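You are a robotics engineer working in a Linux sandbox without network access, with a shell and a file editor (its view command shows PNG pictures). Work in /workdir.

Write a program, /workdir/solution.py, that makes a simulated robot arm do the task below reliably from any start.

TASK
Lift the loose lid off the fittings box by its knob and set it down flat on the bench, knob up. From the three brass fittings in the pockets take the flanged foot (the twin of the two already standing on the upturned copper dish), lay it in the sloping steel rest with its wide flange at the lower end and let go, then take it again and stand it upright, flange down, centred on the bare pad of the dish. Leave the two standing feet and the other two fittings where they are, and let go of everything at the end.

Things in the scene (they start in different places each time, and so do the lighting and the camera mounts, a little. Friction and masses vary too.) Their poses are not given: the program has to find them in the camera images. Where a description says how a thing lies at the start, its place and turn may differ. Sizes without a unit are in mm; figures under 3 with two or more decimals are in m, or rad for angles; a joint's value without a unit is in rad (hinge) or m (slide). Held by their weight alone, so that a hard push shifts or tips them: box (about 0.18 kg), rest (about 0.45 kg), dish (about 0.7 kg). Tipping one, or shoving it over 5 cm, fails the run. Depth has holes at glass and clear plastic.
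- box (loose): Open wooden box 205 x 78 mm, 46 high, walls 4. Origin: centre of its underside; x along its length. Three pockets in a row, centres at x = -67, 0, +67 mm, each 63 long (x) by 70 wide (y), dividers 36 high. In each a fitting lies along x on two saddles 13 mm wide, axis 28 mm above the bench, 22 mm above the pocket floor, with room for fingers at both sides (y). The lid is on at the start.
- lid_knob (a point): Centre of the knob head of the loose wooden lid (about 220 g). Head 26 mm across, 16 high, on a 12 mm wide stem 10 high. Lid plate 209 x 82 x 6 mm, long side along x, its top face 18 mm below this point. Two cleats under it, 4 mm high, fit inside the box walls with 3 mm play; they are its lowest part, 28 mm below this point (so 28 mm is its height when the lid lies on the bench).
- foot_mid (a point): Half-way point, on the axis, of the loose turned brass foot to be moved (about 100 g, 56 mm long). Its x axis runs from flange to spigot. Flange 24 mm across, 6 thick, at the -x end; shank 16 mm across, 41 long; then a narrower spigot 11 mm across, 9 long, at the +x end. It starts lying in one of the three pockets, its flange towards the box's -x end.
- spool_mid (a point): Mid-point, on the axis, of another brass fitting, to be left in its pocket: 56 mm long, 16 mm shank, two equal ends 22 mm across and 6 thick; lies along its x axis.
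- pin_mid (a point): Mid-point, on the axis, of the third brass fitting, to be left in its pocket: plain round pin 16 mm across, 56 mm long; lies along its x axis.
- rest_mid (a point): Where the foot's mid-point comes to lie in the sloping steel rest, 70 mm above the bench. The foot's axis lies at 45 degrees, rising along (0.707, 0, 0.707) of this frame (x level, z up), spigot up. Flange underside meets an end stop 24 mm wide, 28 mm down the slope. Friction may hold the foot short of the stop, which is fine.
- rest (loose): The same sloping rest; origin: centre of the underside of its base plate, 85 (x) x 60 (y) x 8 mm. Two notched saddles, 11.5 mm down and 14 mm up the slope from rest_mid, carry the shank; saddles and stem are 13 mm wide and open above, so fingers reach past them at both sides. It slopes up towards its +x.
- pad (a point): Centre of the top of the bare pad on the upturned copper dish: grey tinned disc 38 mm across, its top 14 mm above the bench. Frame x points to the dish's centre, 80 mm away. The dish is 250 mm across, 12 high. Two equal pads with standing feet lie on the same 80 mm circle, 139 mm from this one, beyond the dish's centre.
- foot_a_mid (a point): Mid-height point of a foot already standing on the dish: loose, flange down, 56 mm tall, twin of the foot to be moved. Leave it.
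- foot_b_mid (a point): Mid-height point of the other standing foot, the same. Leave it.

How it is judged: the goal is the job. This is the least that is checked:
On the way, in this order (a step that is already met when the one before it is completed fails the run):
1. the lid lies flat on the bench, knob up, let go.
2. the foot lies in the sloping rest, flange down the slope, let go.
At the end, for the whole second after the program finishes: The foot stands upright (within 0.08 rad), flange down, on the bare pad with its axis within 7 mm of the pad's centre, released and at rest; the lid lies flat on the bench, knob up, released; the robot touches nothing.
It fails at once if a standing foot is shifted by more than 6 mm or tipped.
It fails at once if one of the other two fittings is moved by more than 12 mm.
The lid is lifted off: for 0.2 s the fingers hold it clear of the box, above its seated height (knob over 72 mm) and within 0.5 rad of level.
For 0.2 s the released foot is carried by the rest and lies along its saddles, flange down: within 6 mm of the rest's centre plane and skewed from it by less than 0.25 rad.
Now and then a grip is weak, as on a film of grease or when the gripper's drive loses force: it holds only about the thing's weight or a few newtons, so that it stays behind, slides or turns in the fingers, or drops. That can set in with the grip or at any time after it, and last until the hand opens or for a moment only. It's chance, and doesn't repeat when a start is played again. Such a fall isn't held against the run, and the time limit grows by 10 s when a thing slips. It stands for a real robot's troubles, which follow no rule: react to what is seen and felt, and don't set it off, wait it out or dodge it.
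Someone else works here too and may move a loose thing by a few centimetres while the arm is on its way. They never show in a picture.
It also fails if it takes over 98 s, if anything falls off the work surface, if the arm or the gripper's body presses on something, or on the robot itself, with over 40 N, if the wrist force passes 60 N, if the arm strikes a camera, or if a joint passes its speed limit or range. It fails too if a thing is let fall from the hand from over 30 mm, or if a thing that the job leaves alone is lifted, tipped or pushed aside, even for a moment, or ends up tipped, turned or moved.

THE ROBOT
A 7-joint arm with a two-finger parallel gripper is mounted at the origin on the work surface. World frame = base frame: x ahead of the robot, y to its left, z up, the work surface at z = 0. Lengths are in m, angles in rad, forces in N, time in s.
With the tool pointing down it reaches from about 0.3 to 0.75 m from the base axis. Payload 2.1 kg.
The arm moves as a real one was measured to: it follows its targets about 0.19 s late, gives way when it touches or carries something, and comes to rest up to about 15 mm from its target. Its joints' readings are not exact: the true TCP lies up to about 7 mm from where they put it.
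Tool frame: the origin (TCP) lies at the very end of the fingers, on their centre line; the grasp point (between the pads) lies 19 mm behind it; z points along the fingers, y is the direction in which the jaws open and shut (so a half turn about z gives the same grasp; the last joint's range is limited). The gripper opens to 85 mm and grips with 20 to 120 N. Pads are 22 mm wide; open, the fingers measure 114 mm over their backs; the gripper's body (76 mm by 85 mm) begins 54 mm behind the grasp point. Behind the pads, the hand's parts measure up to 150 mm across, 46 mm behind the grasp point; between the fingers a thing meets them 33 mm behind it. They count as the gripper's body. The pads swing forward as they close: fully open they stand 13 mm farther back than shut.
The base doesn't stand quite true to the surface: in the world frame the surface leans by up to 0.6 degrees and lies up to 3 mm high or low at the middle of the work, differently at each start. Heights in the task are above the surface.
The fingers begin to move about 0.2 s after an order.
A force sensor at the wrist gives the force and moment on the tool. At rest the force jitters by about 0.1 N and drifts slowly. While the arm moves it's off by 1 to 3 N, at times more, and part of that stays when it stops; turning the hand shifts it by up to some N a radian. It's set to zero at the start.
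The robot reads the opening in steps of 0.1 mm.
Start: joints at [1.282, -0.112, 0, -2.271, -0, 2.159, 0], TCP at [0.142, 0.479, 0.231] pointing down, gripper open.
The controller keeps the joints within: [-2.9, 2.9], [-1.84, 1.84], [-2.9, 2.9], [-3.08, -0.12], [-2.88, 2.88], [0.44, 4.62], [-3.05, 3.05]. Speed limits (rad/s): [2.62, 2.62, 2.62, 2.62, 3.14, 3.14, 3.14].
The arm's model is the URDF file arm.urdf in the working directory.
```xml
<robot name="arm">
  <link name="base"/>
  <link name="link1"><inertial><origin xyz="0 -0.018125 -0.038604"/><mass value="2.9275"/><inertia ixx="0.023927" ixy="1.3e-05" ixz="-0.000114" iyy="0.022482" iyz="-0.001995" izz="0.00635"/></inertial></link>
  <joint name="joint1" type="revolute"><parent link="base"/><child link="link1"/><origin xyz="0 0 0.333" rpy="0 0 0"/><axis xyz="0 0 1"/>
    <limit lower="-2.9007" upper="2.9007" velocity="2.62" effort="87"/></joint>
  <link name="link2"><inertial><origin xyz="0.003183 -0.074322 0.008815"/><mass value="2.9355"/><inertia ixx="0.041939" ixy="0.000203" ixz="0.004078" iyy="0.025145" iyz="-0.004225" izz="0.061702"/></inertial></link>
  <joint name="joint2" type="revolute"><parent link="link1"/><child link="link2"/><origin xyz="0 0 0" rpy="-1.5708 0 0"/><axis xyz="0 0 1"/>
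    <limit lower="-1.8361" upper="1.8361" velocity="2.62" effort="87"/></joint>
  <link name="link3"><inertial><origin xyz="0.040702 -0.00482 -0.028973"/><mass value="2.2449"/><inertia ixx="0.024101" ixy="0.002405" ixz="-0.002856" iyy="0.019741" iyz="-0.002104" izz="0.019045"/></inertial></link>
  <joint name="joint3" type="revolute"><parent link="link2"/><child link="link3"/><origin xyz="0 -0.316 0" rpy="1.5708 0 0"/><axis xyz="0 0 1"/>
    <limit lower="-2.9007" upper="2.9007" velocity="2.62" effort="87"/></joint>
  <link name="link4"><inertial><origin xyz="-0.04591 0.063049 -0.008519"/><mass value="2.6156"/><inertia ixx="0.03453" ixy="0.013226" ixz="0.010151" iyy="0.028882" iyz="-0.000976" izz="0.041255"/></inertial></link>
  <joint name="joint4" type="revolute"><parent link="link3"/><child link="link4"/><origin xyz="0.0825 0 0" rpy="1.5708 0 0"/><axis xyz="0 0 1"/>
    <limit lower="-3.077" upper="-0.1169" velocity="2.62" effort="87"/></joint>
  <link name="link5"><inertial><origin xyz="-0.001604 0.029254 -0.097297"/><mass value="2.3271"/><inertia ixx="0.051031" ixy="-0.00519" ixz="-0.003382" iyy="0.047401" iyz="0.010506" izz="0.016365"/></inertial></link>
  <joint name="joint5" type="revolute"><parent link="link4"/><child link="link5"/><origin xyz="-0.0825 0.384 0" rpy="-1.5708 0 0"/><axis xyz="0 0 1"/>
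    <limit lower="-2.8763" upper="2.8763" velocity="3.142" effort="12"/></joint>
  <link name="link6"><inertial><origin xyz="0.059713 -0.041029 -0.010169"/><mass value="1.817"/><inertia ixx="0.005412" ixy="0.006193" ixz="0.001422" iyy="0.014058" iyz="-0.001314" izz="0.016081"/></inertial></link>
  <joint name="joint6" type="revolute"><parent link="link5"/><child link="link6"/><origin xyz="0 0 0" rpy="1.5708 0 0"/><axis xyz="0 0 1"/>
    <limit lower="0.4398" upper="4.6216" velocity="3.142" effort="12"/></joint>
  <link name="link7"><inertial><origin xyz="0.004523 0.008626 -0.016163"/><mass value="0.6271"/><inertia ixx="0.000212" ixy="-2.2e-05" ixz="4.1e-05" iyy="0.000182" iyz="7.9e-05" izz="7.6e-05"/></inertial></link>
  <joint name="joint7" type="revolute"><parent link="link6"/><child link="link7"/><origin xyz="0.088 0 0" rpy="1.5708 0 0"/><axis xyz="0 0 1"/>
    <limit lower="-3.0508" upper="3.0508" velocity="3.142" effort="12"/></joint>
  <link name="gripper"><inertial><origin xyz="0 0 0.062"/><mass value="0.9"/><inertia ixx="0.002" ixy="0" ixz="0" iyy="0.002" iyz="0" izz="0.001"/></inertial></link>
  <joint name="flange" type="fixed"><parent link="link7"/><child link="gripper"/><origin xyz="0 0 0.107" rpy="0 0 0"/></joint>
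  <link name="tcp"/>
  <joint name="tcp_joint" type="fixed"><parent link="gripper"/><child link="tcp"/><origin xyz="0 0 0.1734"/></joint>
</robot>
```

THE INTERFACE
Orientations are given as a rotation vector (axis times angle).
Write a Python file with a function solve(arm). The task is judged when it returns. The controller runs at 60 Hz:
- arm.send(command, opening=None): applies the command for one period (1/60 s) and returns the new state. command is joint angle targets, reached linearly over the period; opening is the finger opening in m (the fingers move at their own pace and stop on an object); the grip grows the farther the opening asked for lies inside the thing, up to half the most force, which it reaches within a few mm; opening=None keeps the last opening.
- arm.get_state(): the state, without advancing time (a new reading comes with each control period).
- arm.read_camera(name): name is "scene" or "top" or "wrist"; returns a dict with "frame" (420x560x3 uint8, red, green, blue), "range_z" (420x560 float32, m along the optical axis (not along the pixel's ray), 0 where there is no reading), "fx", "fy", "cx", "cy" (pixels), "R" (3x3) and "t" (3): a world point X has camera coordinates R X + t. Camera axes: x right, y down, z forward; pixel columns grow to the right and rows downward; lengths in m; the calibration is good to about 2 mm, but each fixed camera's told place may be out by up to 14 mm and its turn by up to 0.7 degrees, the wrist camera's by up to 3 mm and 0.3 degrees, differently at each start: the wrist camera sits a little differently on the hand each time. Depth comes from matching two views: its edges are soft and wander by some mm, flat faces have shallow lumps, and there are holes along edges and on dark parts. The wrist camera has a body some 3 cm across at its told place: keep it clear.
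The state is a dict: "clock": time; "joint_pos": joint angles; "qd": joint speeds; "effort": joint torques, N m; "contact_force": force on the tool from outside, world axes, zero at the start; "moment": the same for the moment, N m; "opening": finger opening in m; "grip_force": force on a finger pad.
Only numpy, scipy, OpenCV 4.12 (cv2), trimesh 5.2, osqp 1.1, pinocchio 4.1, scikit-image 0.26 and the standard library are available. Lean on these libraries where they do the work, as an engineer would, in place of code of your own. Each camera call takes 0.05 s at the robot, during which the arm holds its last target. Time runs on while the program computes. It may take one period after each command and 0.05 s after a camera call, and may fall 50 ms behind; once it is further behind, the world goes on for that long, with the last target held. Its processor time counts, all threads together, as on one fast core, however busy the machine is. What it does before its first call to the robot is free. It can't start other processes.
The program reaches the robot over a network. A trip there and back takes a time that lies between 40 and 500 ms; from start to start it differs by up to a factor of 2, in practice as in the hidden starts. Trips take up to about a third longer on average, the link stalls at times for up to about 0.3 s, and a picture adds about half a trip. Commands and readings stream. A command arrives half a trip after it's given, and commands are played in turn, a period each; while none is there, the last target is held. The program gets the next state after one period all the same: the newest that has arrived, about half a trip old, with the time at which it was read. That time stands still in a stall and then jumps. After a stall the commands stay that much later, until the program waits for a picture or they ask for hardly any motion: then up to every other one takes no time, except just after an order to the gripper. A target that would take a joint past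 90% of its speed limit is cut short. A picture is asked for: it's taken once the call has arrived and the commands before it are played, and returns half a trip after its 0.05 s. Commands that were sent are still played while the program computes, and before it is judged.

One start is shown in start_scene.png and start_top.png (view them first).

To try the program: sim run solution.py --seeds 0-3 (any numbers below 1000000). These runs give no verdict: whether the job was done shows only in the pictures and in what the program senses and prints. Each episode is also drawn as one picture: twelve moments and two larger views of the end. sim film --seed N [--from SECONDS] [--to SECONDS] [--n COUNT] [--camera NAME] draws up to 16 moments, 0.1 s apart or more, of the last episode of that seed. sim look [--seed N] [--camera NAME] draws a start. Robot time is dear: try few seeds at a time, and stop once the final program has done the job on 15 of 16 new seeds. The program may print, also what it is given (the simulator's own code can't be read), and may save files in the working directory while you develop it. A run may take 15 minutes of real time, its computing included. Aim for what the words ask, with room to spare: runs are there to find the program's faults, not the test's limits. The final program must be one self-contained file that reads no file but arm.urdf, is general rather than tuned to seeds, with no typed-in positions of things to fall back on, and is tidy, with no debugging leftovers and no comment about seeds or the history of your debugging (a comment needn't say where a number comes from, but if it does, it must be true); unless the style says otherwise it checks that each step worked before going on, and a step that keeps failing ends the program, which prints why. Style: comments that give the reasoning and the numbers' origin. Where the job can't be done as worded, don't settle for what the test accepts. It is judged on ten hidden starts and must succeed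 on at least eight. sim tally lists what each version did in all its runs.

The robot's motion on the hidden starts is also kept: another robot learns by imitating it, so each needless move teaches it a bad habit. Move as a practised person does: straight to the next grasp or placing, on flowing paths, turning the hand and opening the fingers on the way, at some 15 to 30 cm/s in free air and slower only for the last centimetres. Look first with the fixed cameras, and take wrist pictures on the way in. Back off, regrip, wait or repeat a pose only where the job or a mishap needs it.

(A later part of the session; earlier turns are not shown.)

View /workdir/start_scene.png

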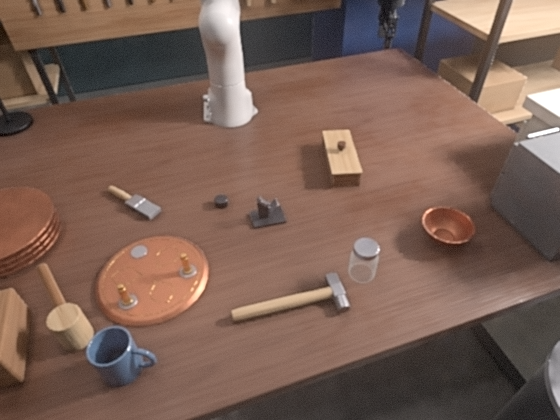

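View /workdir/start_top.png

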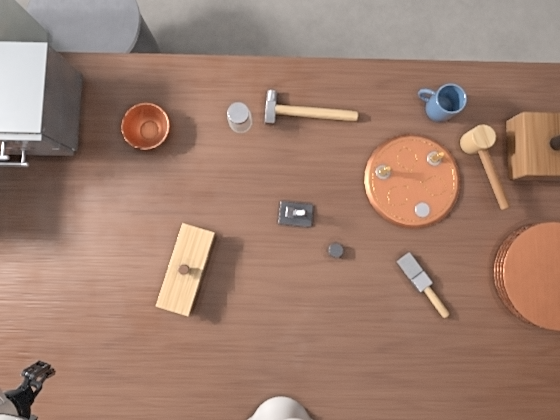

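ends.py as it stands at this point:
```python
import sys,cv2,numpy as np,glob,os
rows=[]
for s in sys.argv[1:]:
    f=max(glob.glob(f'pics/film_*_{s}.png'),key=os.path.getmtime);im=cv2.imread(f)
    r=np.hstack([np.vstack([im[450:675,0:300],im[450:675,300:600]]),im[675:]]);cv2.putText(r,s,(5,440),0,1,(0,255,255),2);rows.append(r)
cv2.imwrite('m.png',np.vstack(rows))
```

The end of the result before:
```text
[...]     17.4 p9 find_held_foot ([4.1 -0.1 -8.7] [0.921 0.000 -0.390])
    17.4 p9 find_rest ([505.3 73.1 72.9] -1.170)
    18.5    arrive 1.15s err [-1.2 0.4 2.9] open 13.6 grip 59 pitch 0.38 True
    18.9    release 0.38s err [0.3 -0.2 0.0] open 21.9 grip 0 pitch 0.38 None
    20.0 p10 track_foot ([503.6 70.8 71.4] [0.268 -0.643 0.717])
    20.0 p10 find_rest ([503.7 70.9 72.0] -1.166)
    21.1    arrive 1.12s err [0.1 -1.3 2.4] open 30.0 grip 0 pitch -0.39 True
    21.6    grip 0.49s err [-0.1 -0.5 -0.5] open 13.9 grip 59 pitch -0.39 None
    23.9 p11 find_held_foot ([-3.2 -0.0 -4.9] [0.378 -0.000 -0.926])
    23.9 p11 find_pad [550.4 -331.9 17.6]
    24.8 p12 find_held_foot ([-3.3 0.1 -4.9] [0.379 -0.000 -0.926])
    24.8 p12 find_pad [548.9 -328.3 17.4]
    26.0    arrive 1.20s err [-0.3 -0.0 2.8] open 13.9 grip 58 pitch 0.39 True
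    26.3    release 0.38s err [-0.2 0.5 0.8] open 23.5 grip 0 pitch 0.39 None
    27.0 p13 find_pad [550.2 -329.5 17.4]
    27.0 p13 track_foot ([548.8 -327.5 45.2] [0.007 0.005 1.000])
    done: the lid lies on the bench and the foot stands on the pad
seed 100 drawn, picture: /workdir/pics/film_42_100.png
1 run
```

```bash
cd /workdir && md5sum solution.py && sim run solution.py --seeds 200-203 | tee final_c.txt | grep -v drawn; python3 ends.py 200 201 202 203; sim tally | tail -1
```

View /workdir/m.png

```text
4ba3bf11076eeb25605587b1db70c62f  solution.py
seed 200: ran (26.72 s)
  peaks (forces smoothed over 0.04 s; joint_speed as a share of its limit): {'wrist_N': 4.29, 'joint_speed': 0.45}
  printed:
    done: the lid lies on the bench and the foot stands on the pad
seed 201: ran (36.03 s)
  peaks (forces smoothed over 0.04 s; joint_speed as a share of its limit): {'wrist_N': 4.84, 'joint_speed': 0.56}
  printed:
    foot: it slipped out of the fingers
    foot: it slipped out of the fingers
    done: the lid lies on the bench and the foot stands on the pad
seed 202: ran (25.99 s)
  peaks (forces smoothed over 0.04 s; joint_speed as a share of its limit): {'wrist_N': 4.51, 'joint_speed': 0.4}
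  printed:
    done: the lid lies on the bench and the foot stands on the pad
seed 203: ran (26.68 s)
  peaks (forces smoothed over 0.04 s; joint_speed as a share of its limit): {'wrist_N': 4.73, 'joint_speed': 0.43}; upsets: ['rest was moved 23 mm at 14.3 s']
  printed:
    done: the lid lies on the bench and the foot stands on the pad
4 run
version 22, solution.py as it stands: 4 runs, on seeds 200-203; peak wrist force 5 N, highest fall 1 mm, largest shift of a thing to be left alone 2 mm
```

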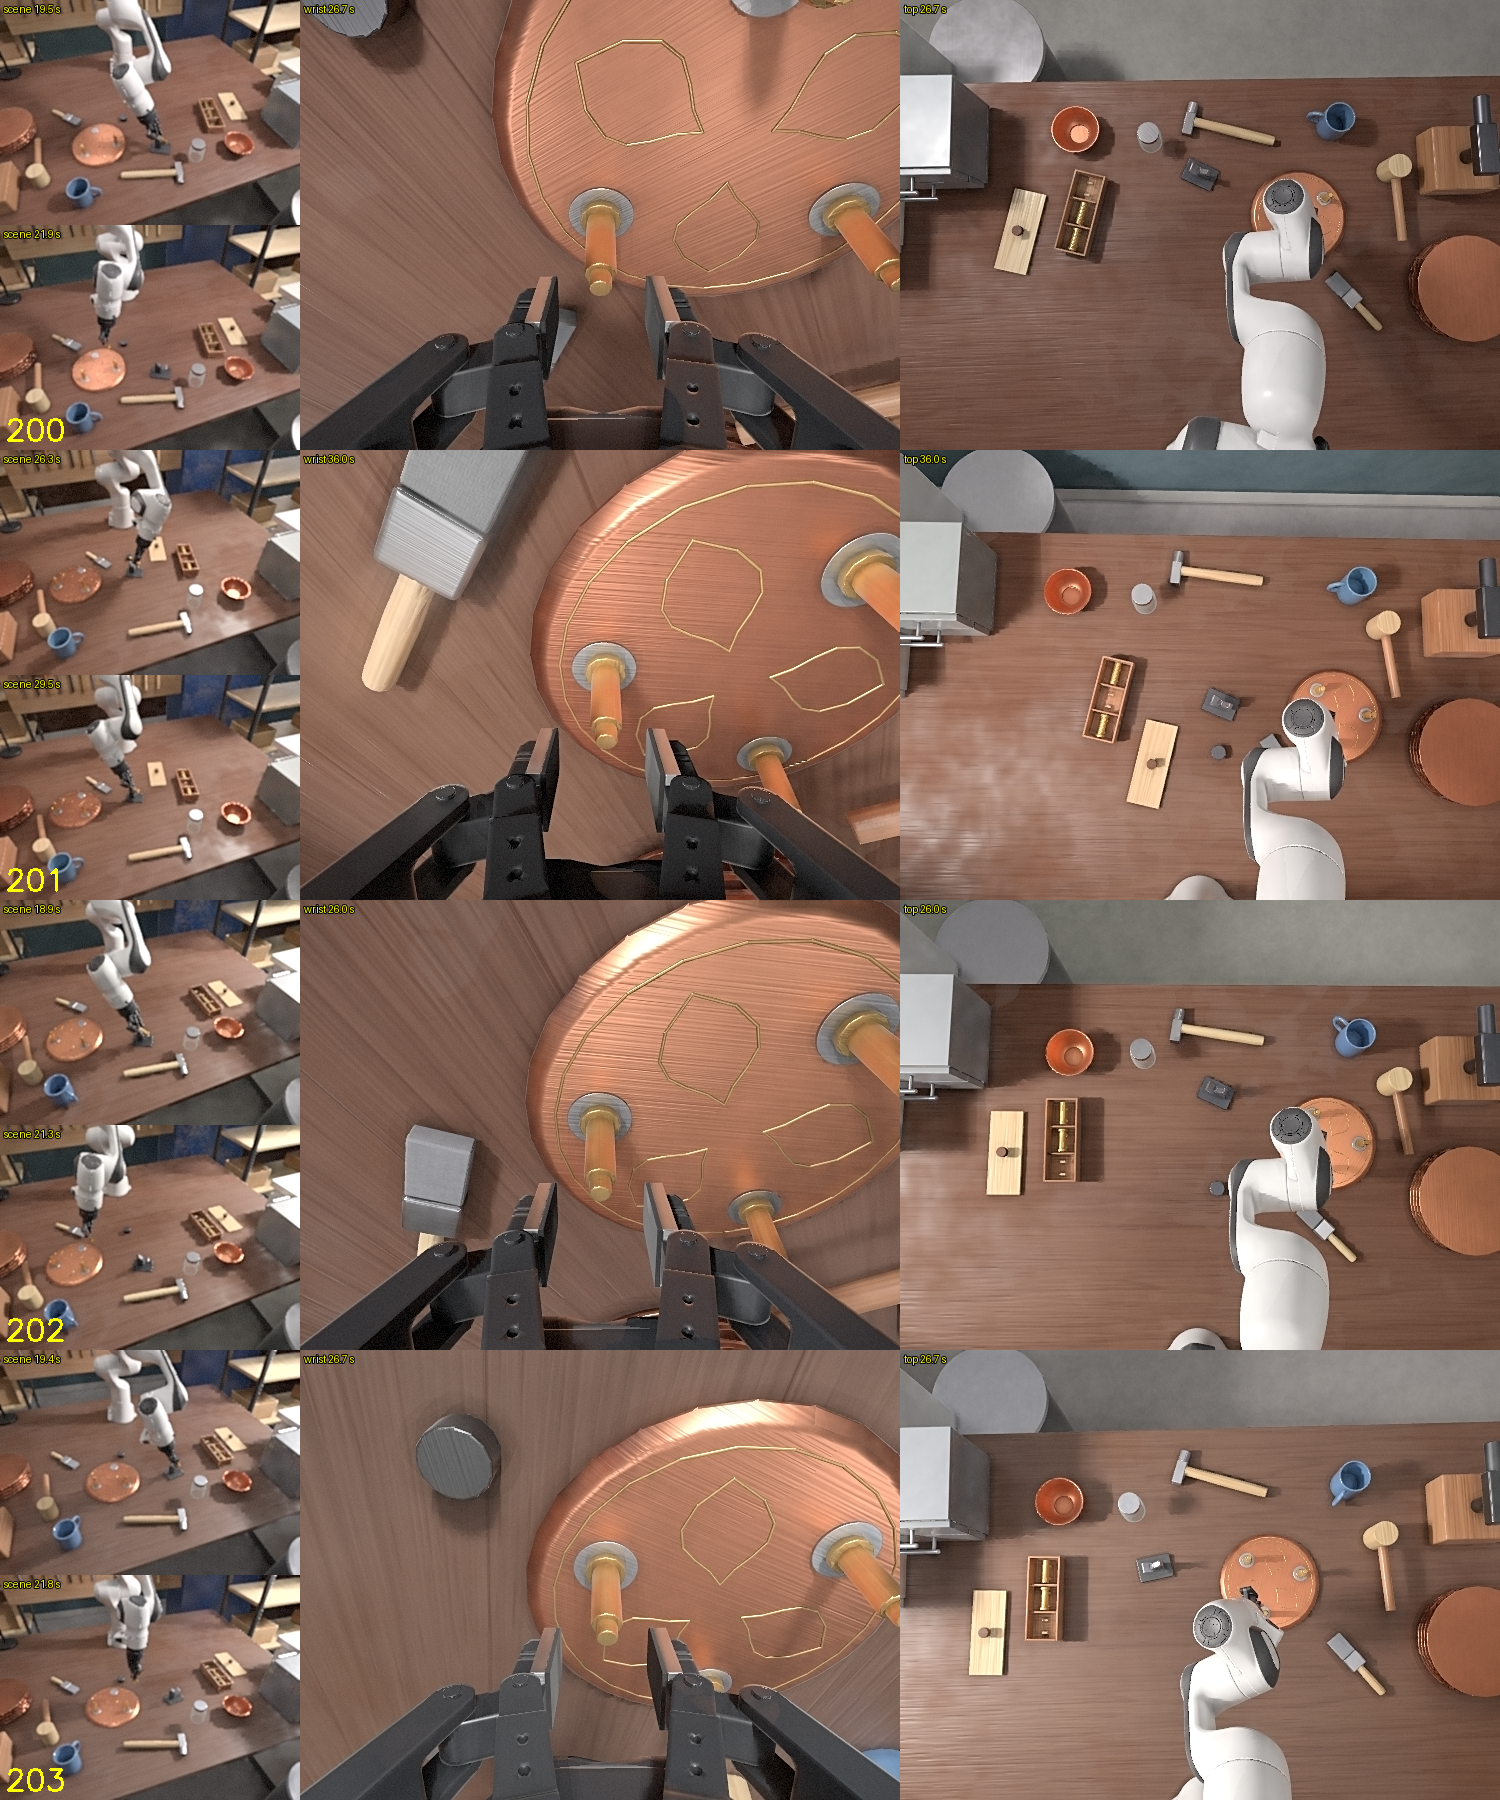

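```bash
cd /workdir && sim run solution.py --seeds 204-207 | tee final_d.txt | grep -v drawn; python3 ends.py 204 205 206 207; sim tally | tail -1
```

View /workdir/m.png

```text
seed 204: ran (26.31 s)
  peaks (forces smoothed over 0.04 s; joint_speed as a share of its limit): {'wrist_N': 4.78, 'joint_speed': 0.57}
  printed:
    done: the lid lies on the bench and the foot stands on the pad
seed 205: ran (27.0 s)
  peaks (forces smoothed over 0.04 s; joint_speed as a share of its limit): {'wrist_N': 4.62, 'joint_speed': 0.46}; upsets: ['rest was moved 21 mm at 14.9 s']
  printed:
    done: the lid lies on the bench and the foot stands on the pad
seed 206: ran (34.86 s)
  peaks (forces smoothed over 0.04 s; joint_speed as a share of its limit): {'wrist_N': 4.55, 'joint_speed': 0.48}; upsets: ['rest was moved 22 mm at 22.7 s']
  printed:
    foot: it slipped out of the fingers
    foot: it slipped out of the fingers
    done: the lid lies on the bench and the foot stands on the pad
seed 207: ran (27.32 s)
  peaks (forces smoothed over 0.04 s; joint_speed as a share of its limit): {'wrist_N': 5.36, 'joint_speed': 0.45}; upsets: ['rest was moved 16 mm at 2.3 s']
  printed:
    done: the lid lies on the bench and the foot stands on the pad
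4 run
version 22, solution.py as it stands: 8 runs, on seeds 200-207; peak wrist force 5 N, highest fall 1 mm, largest shift of a thing to be left alone 4 mm
```

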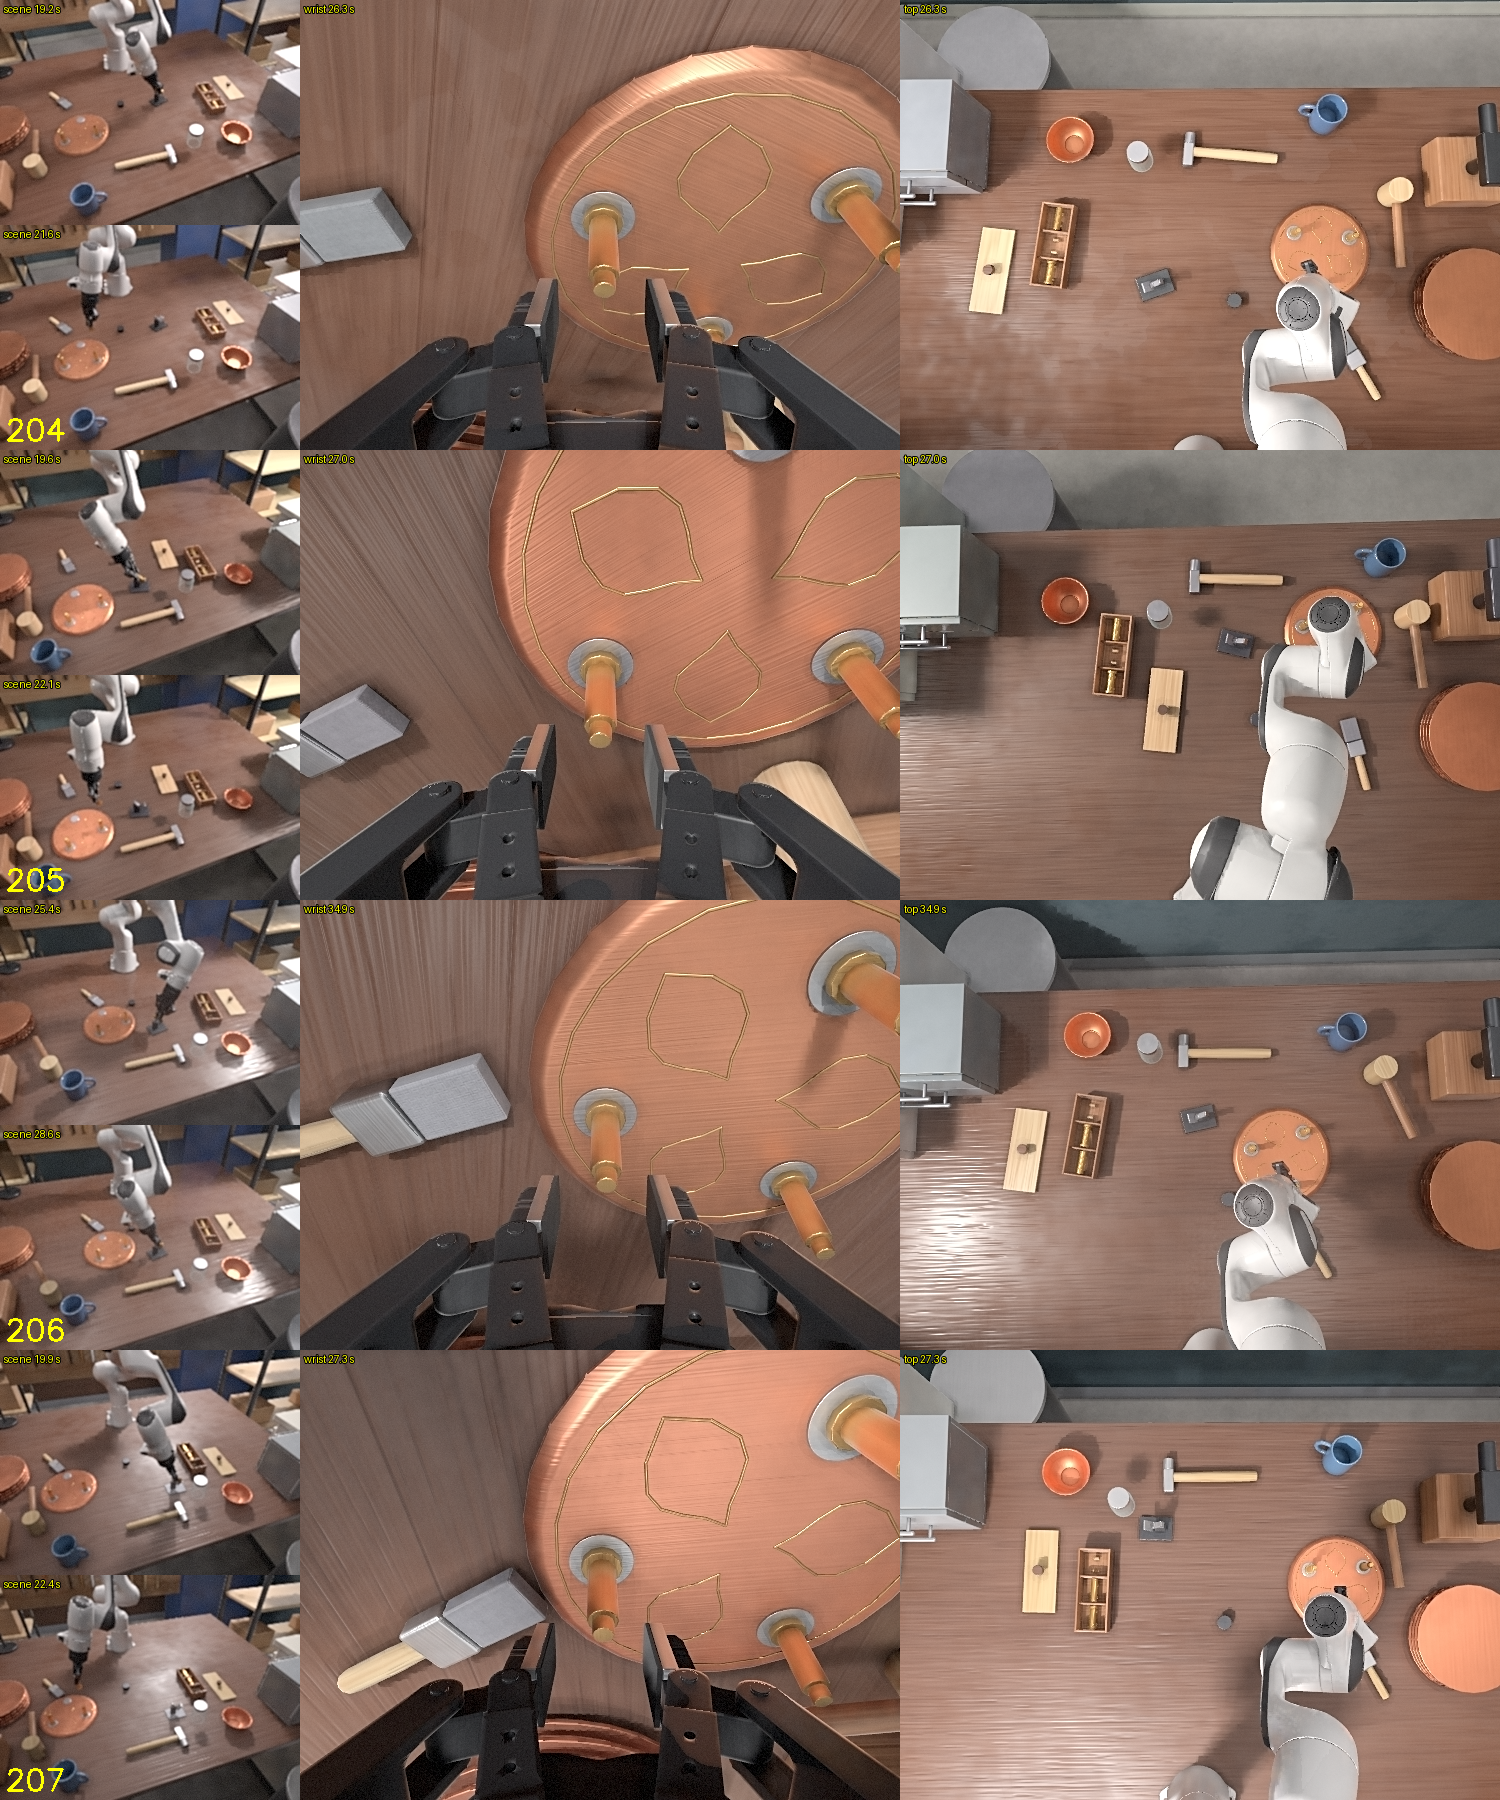

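```bash
cd /workdir && sim run solution.py --seeds 208-211 | tee final_e.txt | grep -v drawn; python3 ends.py 208 209 210 211; sim tally | tail -1
```

View /workdir/m.png

```text
seed 208: ran (27.95 s)
  peaks (forces smoothed over 0.04 s; joint_speed as a share of its limit): {'wrist_N': 4.53, 'joint_speed': 0.47}
  printed:
    done: the lid lies on the bench and the foot stands on the pad
seed 209: ran (26.7 s)
  peaks (forces smoothed over 0.04 s; joint_speed as a share of its limit): {'wrist_N': 4.32, 'joint_speed': 0.53}
  printed:
    done: the lid lies on the bench and the foot stands on the pad
seed 210: ran (27.56 s)
  peaks (forces smoothed over 0.04 s; joint_speed as a share of its limit): {'wrist_N': 5.28, 'joint_speed': 0.44}; upsets: ['rest was moved 23 mm at 14.7 s']
  printed:
    done: the lid lies on the bench and the foot stands on the pad
seed 211: ran (27.58 s)
  peaks (forces smoothed over 0.04 s; joint_speed as a share of its limit): {'wrist_N': 5.61, 'joint_speed': 0.49}; upsets: ['rest was moved 22 mm at 10.4 s']
  printed:
    done: the lid lies on the bench and the foot stands on the pad
4 run
version 22, solution.py as it stands: 12 runs, on seeds 200-211; peak wrist force 6 N, highest fall 1 mm, largest shift of a thing to be left alone 4 mm
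```

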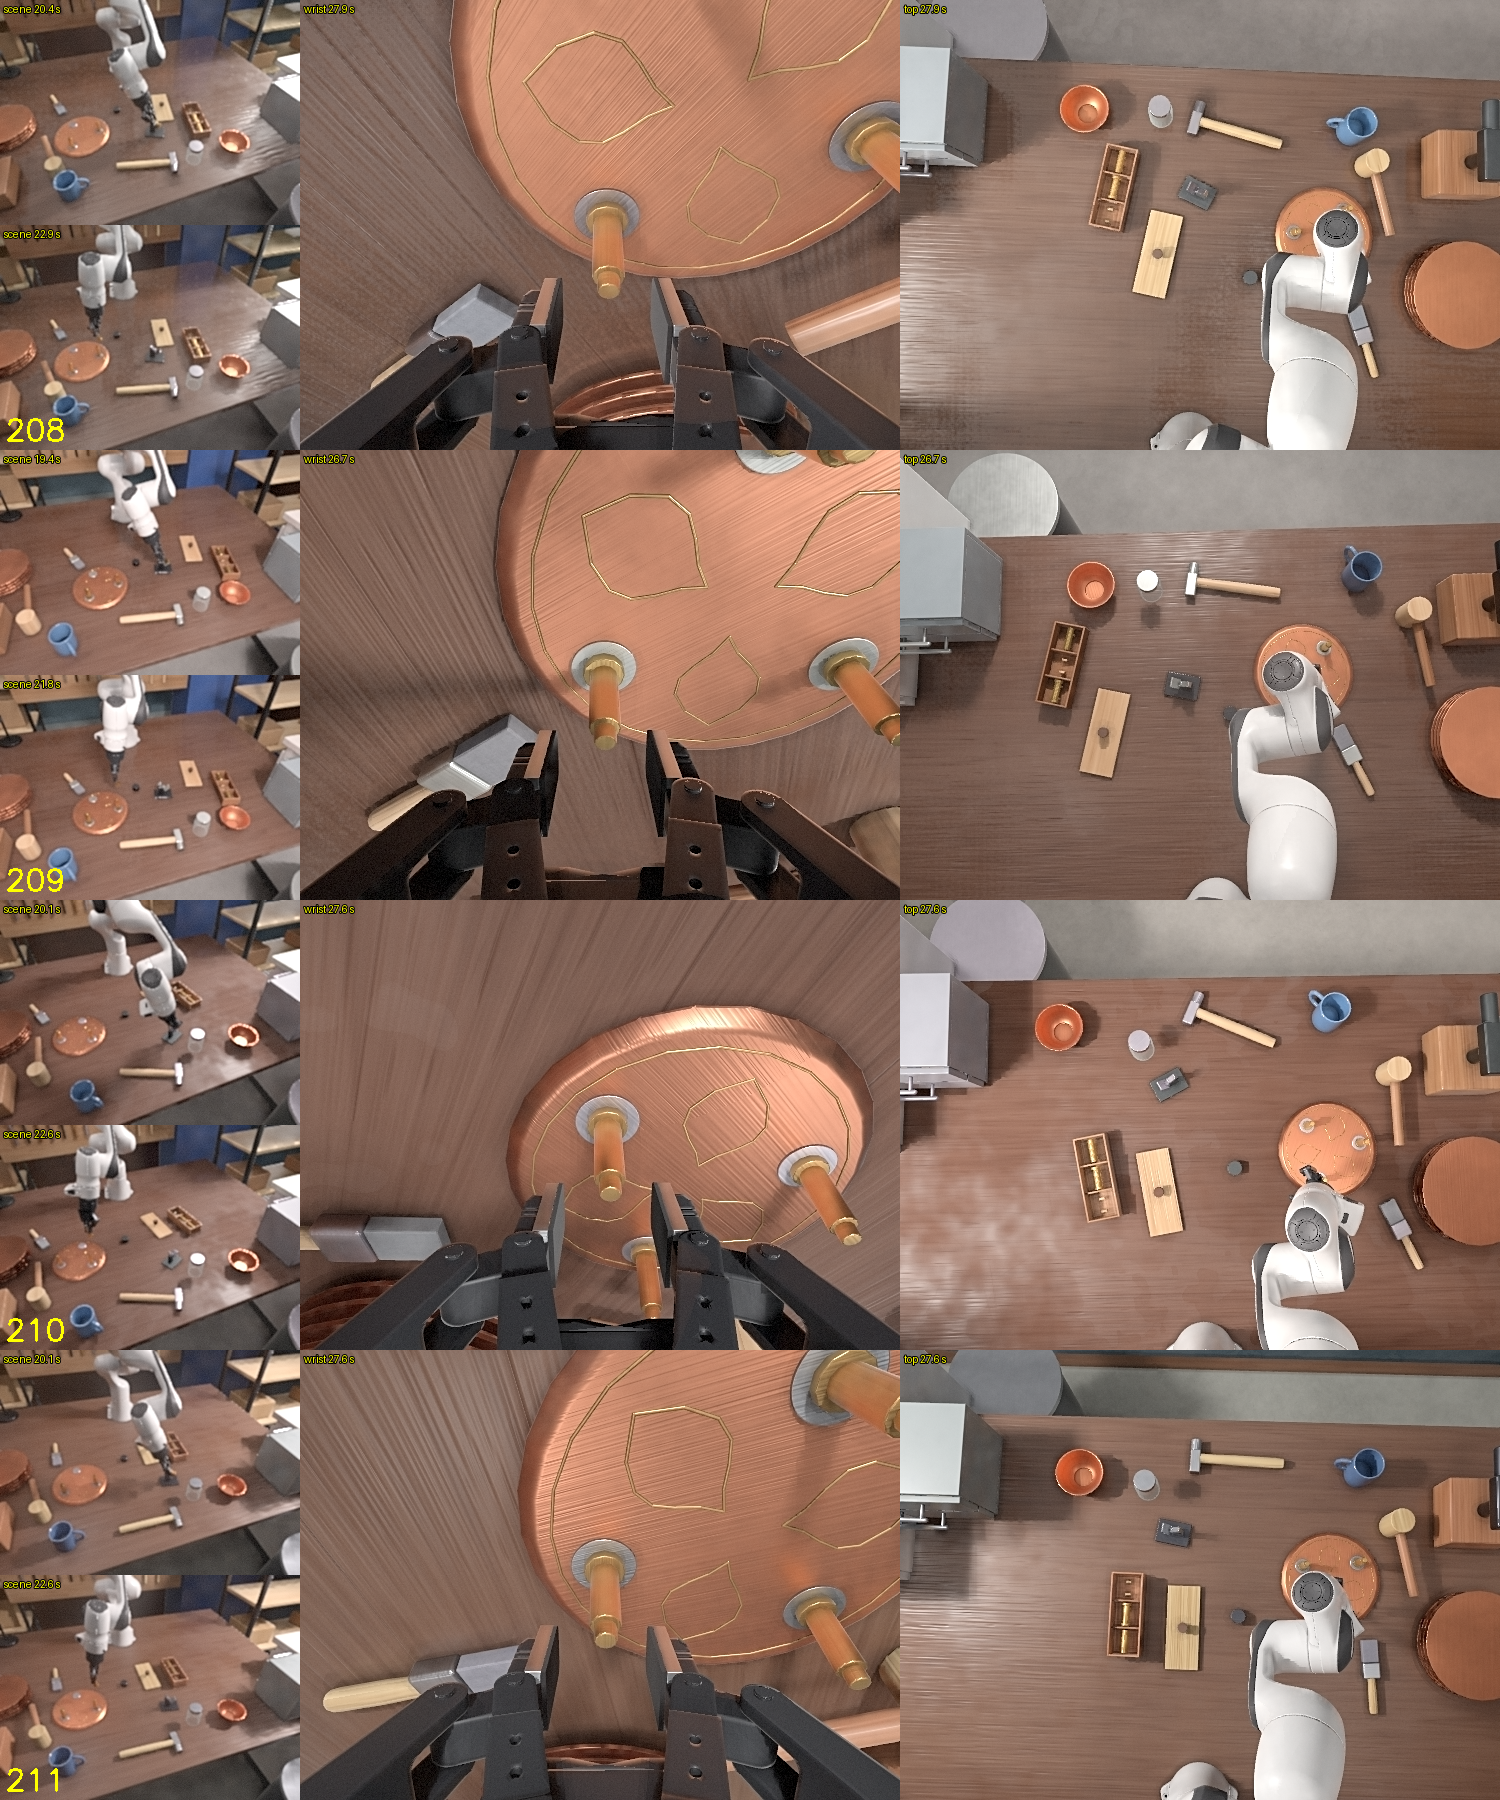

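```bash
cd /workdir && md5sum solution.py && sim tally | tail -1 && ls final_*.txt && [ ! -e final_f.txt ] && { sim run solution.py --seeds 212-215 | tee final_f.txt | grep -v drawn; python3 ends.py 212 213 214 215; sim tally | tail -1; }
```

```text
4ba3bf11076eeb25605587b1db70c62f  solution.py
version 22, solution.py as it stands: 12 runs, on seeds 200-211; peak wrist force 6 N, highest fall 1 mm, largest shift of a thing to be left alone 4 mm
final_a.txt
final_b.txt
final_c.txt
final_d.txt
final_e.txt
seed 212: ran (26.41 s)
  peaks (forces smoothed over 0.04 s; joint_speed as a share of its limit): {'wrist_N': 5.38, 'joint_speed': 0.46}
  printed:
    done: the lid lies on the bench and the foot stands on the pad
seed 213: ran (27.71 s)
  peaks (forces smoothed over 0.04 s; joint_speed as a share of its limit): {'wrist_N': 4.1, 'joint_speed': 0.5}
  printed:
    done: the lid lies on the bench and the foot stands on the pad
seed 214: ran (26.27 s)
  peaks (forces smoothed over 0.04 s; joint_speed as a share of its limit): {'wrist_N': 4.77, 'joint_speed': 0.38}; upsets: ['rest was moved 24 mm at 13.7 s']
  printed:
    done: the lid lies on the bench and the foot stands on the pad
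seed 215: ran (26.23 s)
  peaks (forces smoothed over 0.04 s; joint_speed as a share of its limit): {'wrist_N': 5.01, 'joint_speed': 0.56}; upsets: ['rest was moved 25 mm at 2.3 s']
  printed:
    done: the lid lies on the bench and the foot stands on the pad
4 run
version 22, solution.py as it stands: 16 runs, on seeds 200-215; peak wrist force 6 N, highest fall 1 mm, largest shift of a thing to be left alone 4 mm
```

View /workdir/m.png

```bash
cd /workdir && for s in 204:26 205:26.8 206:34.6 207:27; do sim film --seed ${s%:*} --from 0 --to ${s#*:} --n 2 --camera top; done; python3 -c "
import cv2,glob,os
for f in sorted(glob.glob('pics/part*'),key=os.path.getmtime)[-4:]: print(f,cv2.imread(f).shape)"; grep -n -i -E "seed|debug|pickle|TODO|open\(" solution.py; grep -n "^import\|^from" solution.py; sim tally | cut -c1-190
```

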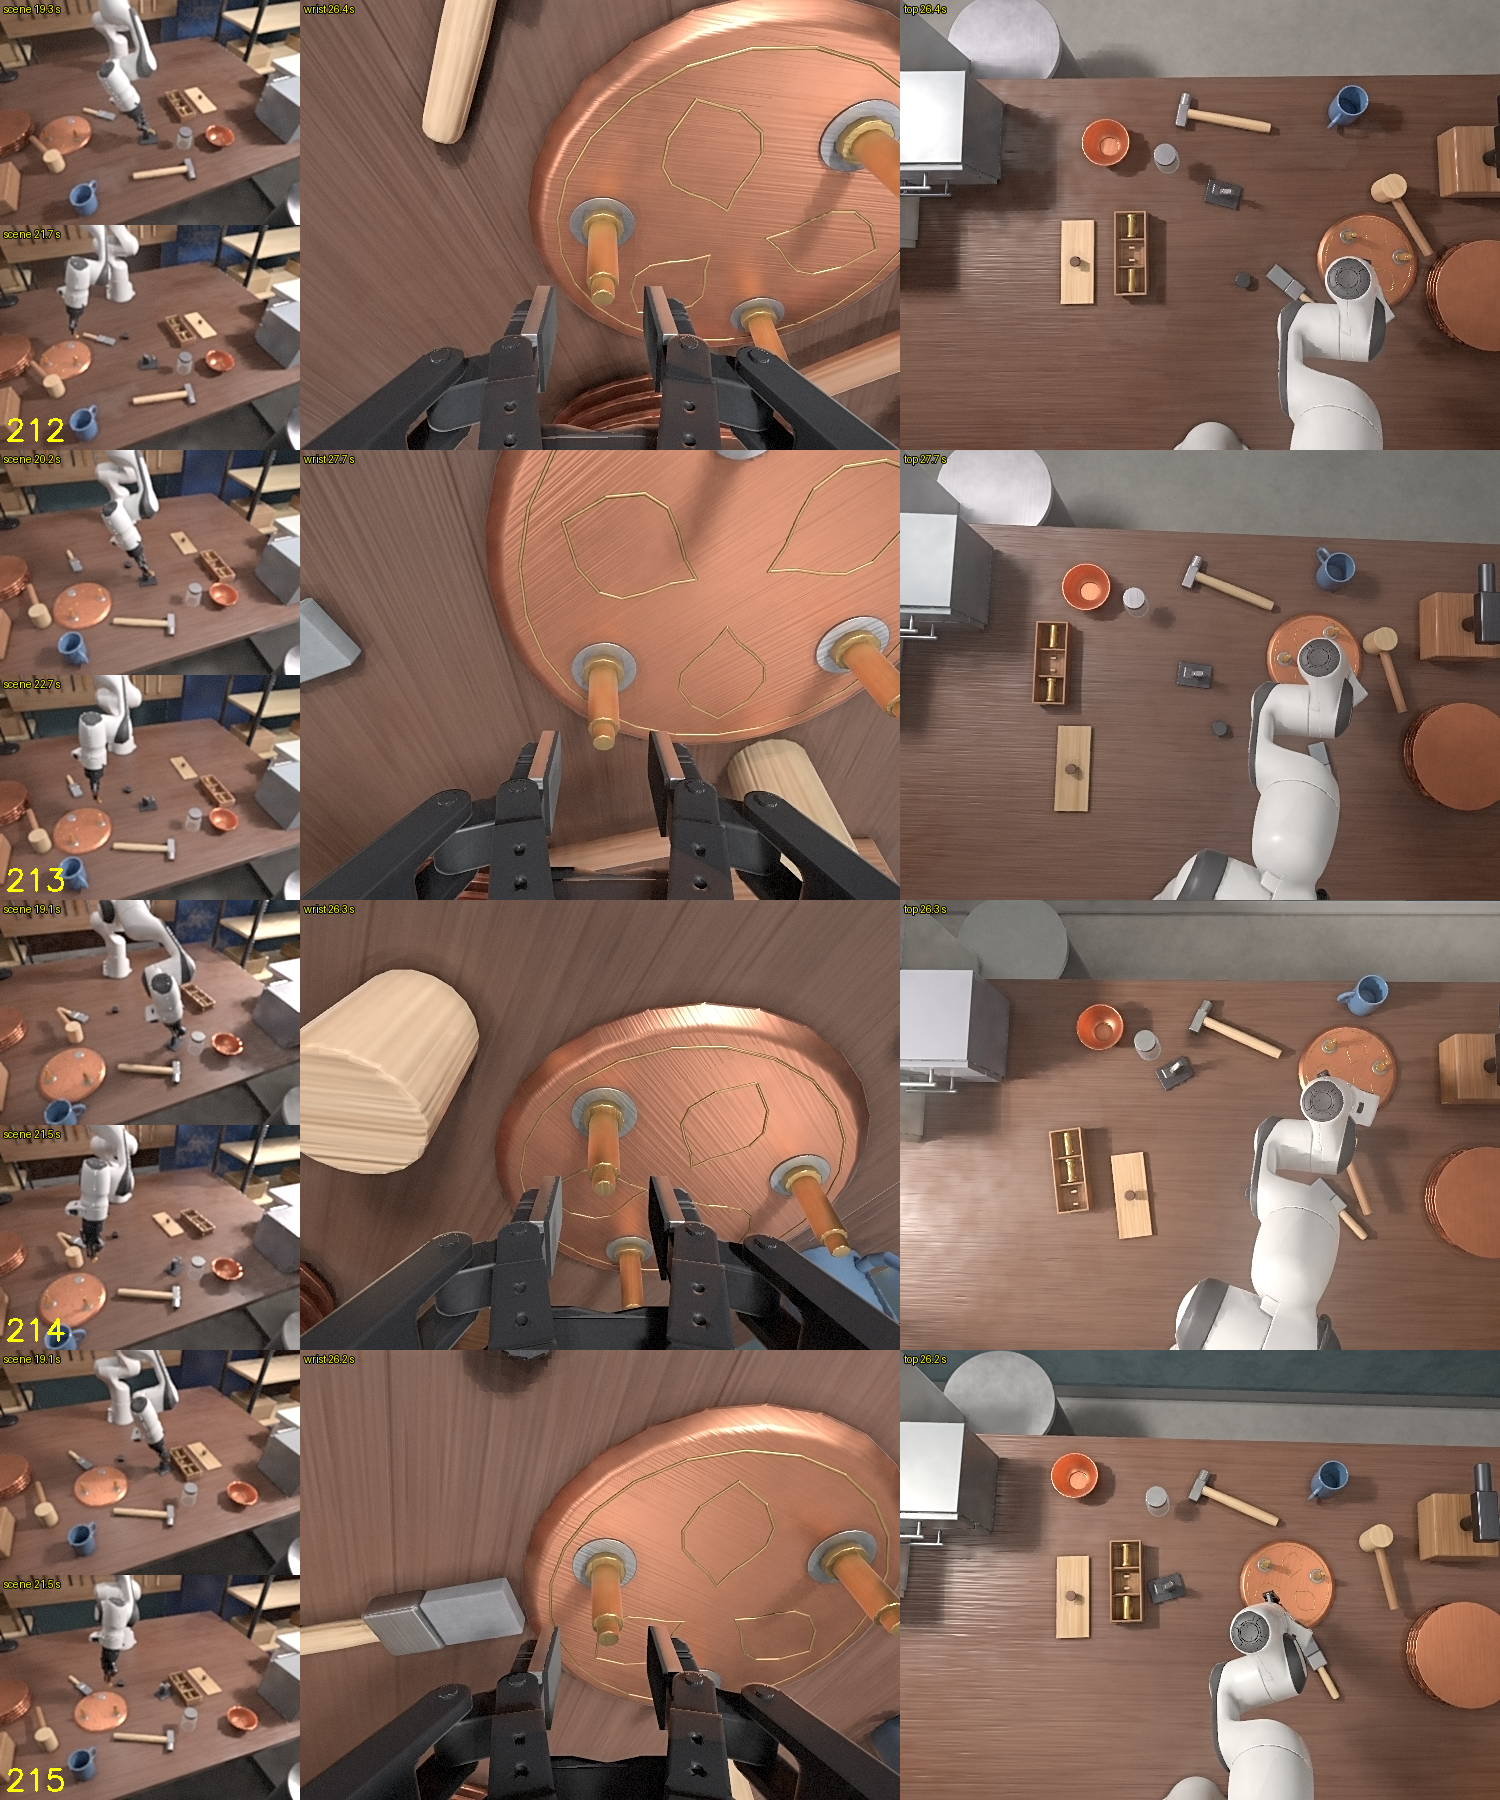

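```text
picture: /workdir/pics/part_5_204.png
picture: /workdir/pics/part_6_205.png
picture: /workdir/pics/part_7_206.png
picture: /workdir/pics/part_8_207.png
pics/part_5_204.png (450, 1200, 3)
pics/part_6_205.png (450, 1200, 3)
pics/part_7_206.png (450, 1200, 3)
pics/part_8_207.png (450, 1200, 3)
13:from collections import deque, namedtuple
14:from functools import cached_property
15:from itertools import islice, product
17:import cv2
18:import numpy as np
19:import pinocchio as pin
20:from scipy.optimize import least_squares
versions 1-10: 24 runs
version 11, dev18.py: 1 runs, on seeds 18; peak wrist force 9 N, highest fall 59 mm, largest shift of a thing to be left alone 419 mm
version 12, dev17.py: 1 runs, on seeds 17; peak wrist force 5 N, highest fall 64 mm, largest shift of a thing to be left alone 1 mm
version 13, dev16.py: 1 runs, on seeds 16; peak wrist force 6 N, highest fall 30 mm, largest shift of a thing to be left alone 17 mm
version 14, dev19.py: 1 runs, on seeds 19; peak wrist force 5 N, highest fall 74 mm, largest shift of a thing to be left alone 0 mm
version 15, dev16.py: 1 runs, on seeds 16; peak wrist force 5 N, highest fall 1 mm, largest shift of a thing to be left alone 2 mm
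version 16, dev20.py: 1 runs, on seeds 20; peak wrist force 5 N, highest fall 56 mm, largest shift of a thing to be left alone 1 mm
version 17, dev19.py: 1 runs, on seeds 19; peak wrist force 5 N, highest fall 6 mm, largest shift of a thing to be left alone 0 mm
version 18, dev21.py: 1 runs, on seeds 21; peak wrist force 5 N, highest fall 12 mm, largest shift of a thing to be left alone 0 mm
version 19, dev19.py: 1 runs, on seeds 19; peak wrist force 5 N, highest fall 9 mm, largest shift of a thing to be left alone 1 mm
version 20, solution.py: 8 runs, on seeds 100-107; peak wrist force 5 N, highest fall 1 mm, largest shift of a thing to be left alone 2 mm
version 21, dev.py: 1 runs, on seeds 100; peak wrist force 4 N, highest fall 1 mm, largest shift of a thing to be left alone 2 mm
version 22, solution.py as it stands: 16 runs, on seeds 200-215; peak wrist force 6 N, highest fall 1 mm, largest shift of a thing to be left alone 4 mm
```

```bash
cd /workdir && python3 - <<'EOF'
import cv2,numpy as np
out=[]
for f in ['5_204','6_205','7_206','8_207']:
    im=cv2.imread(f'pics/part_{f}.png');a,b=[cv2.cvtColor(x,cv2.COLOR_BGR2GRAY) for x in (im[:,:600],im[:,600:])]
    o=np.dstack([b,b,a])[60:330,100:540];o=cv2.resize(o,None,fx=2,fy=2,interpolation=cv2.INTER_CUBIC);cv2.putText(o,f[2:],(5,30),0,1,(0,255,255),2);out.append(o)
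cv2.imwrite('m2.png',np.vstack([np.hstack(out[:2]),np.hstack(out[2:])]))
EOF
```

View /workdir/m2.png

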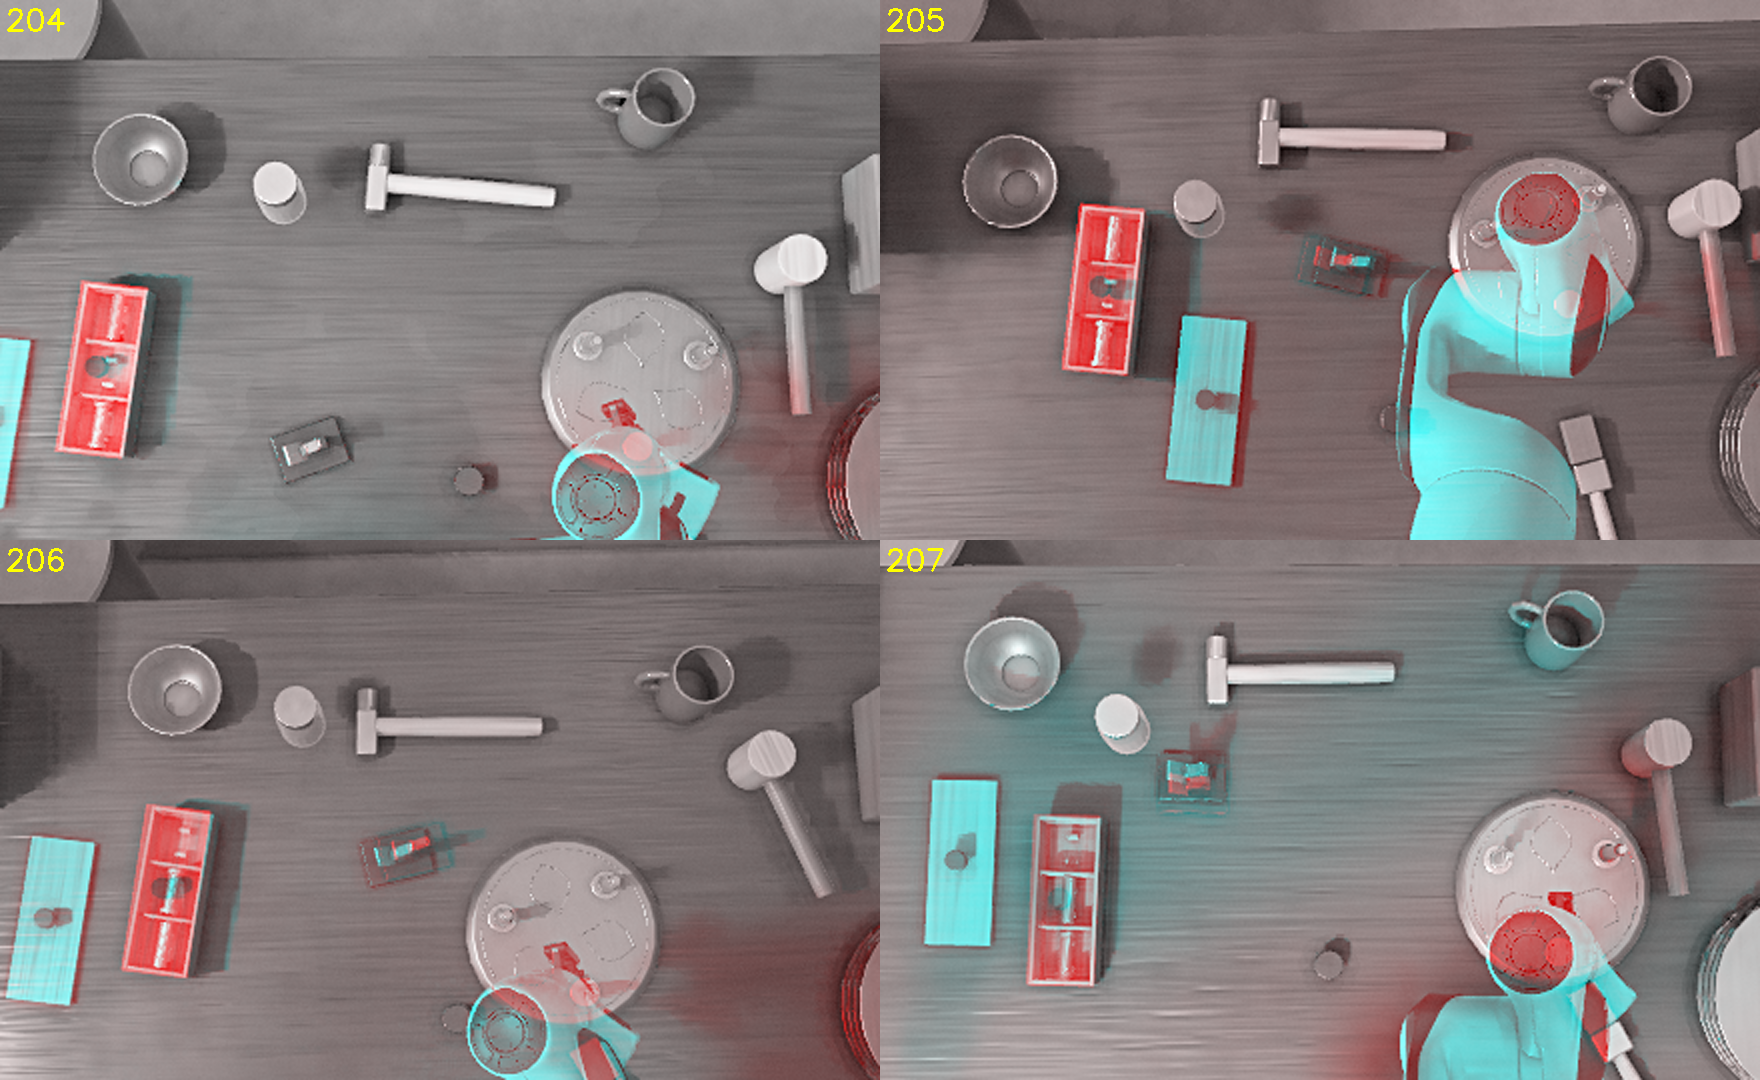

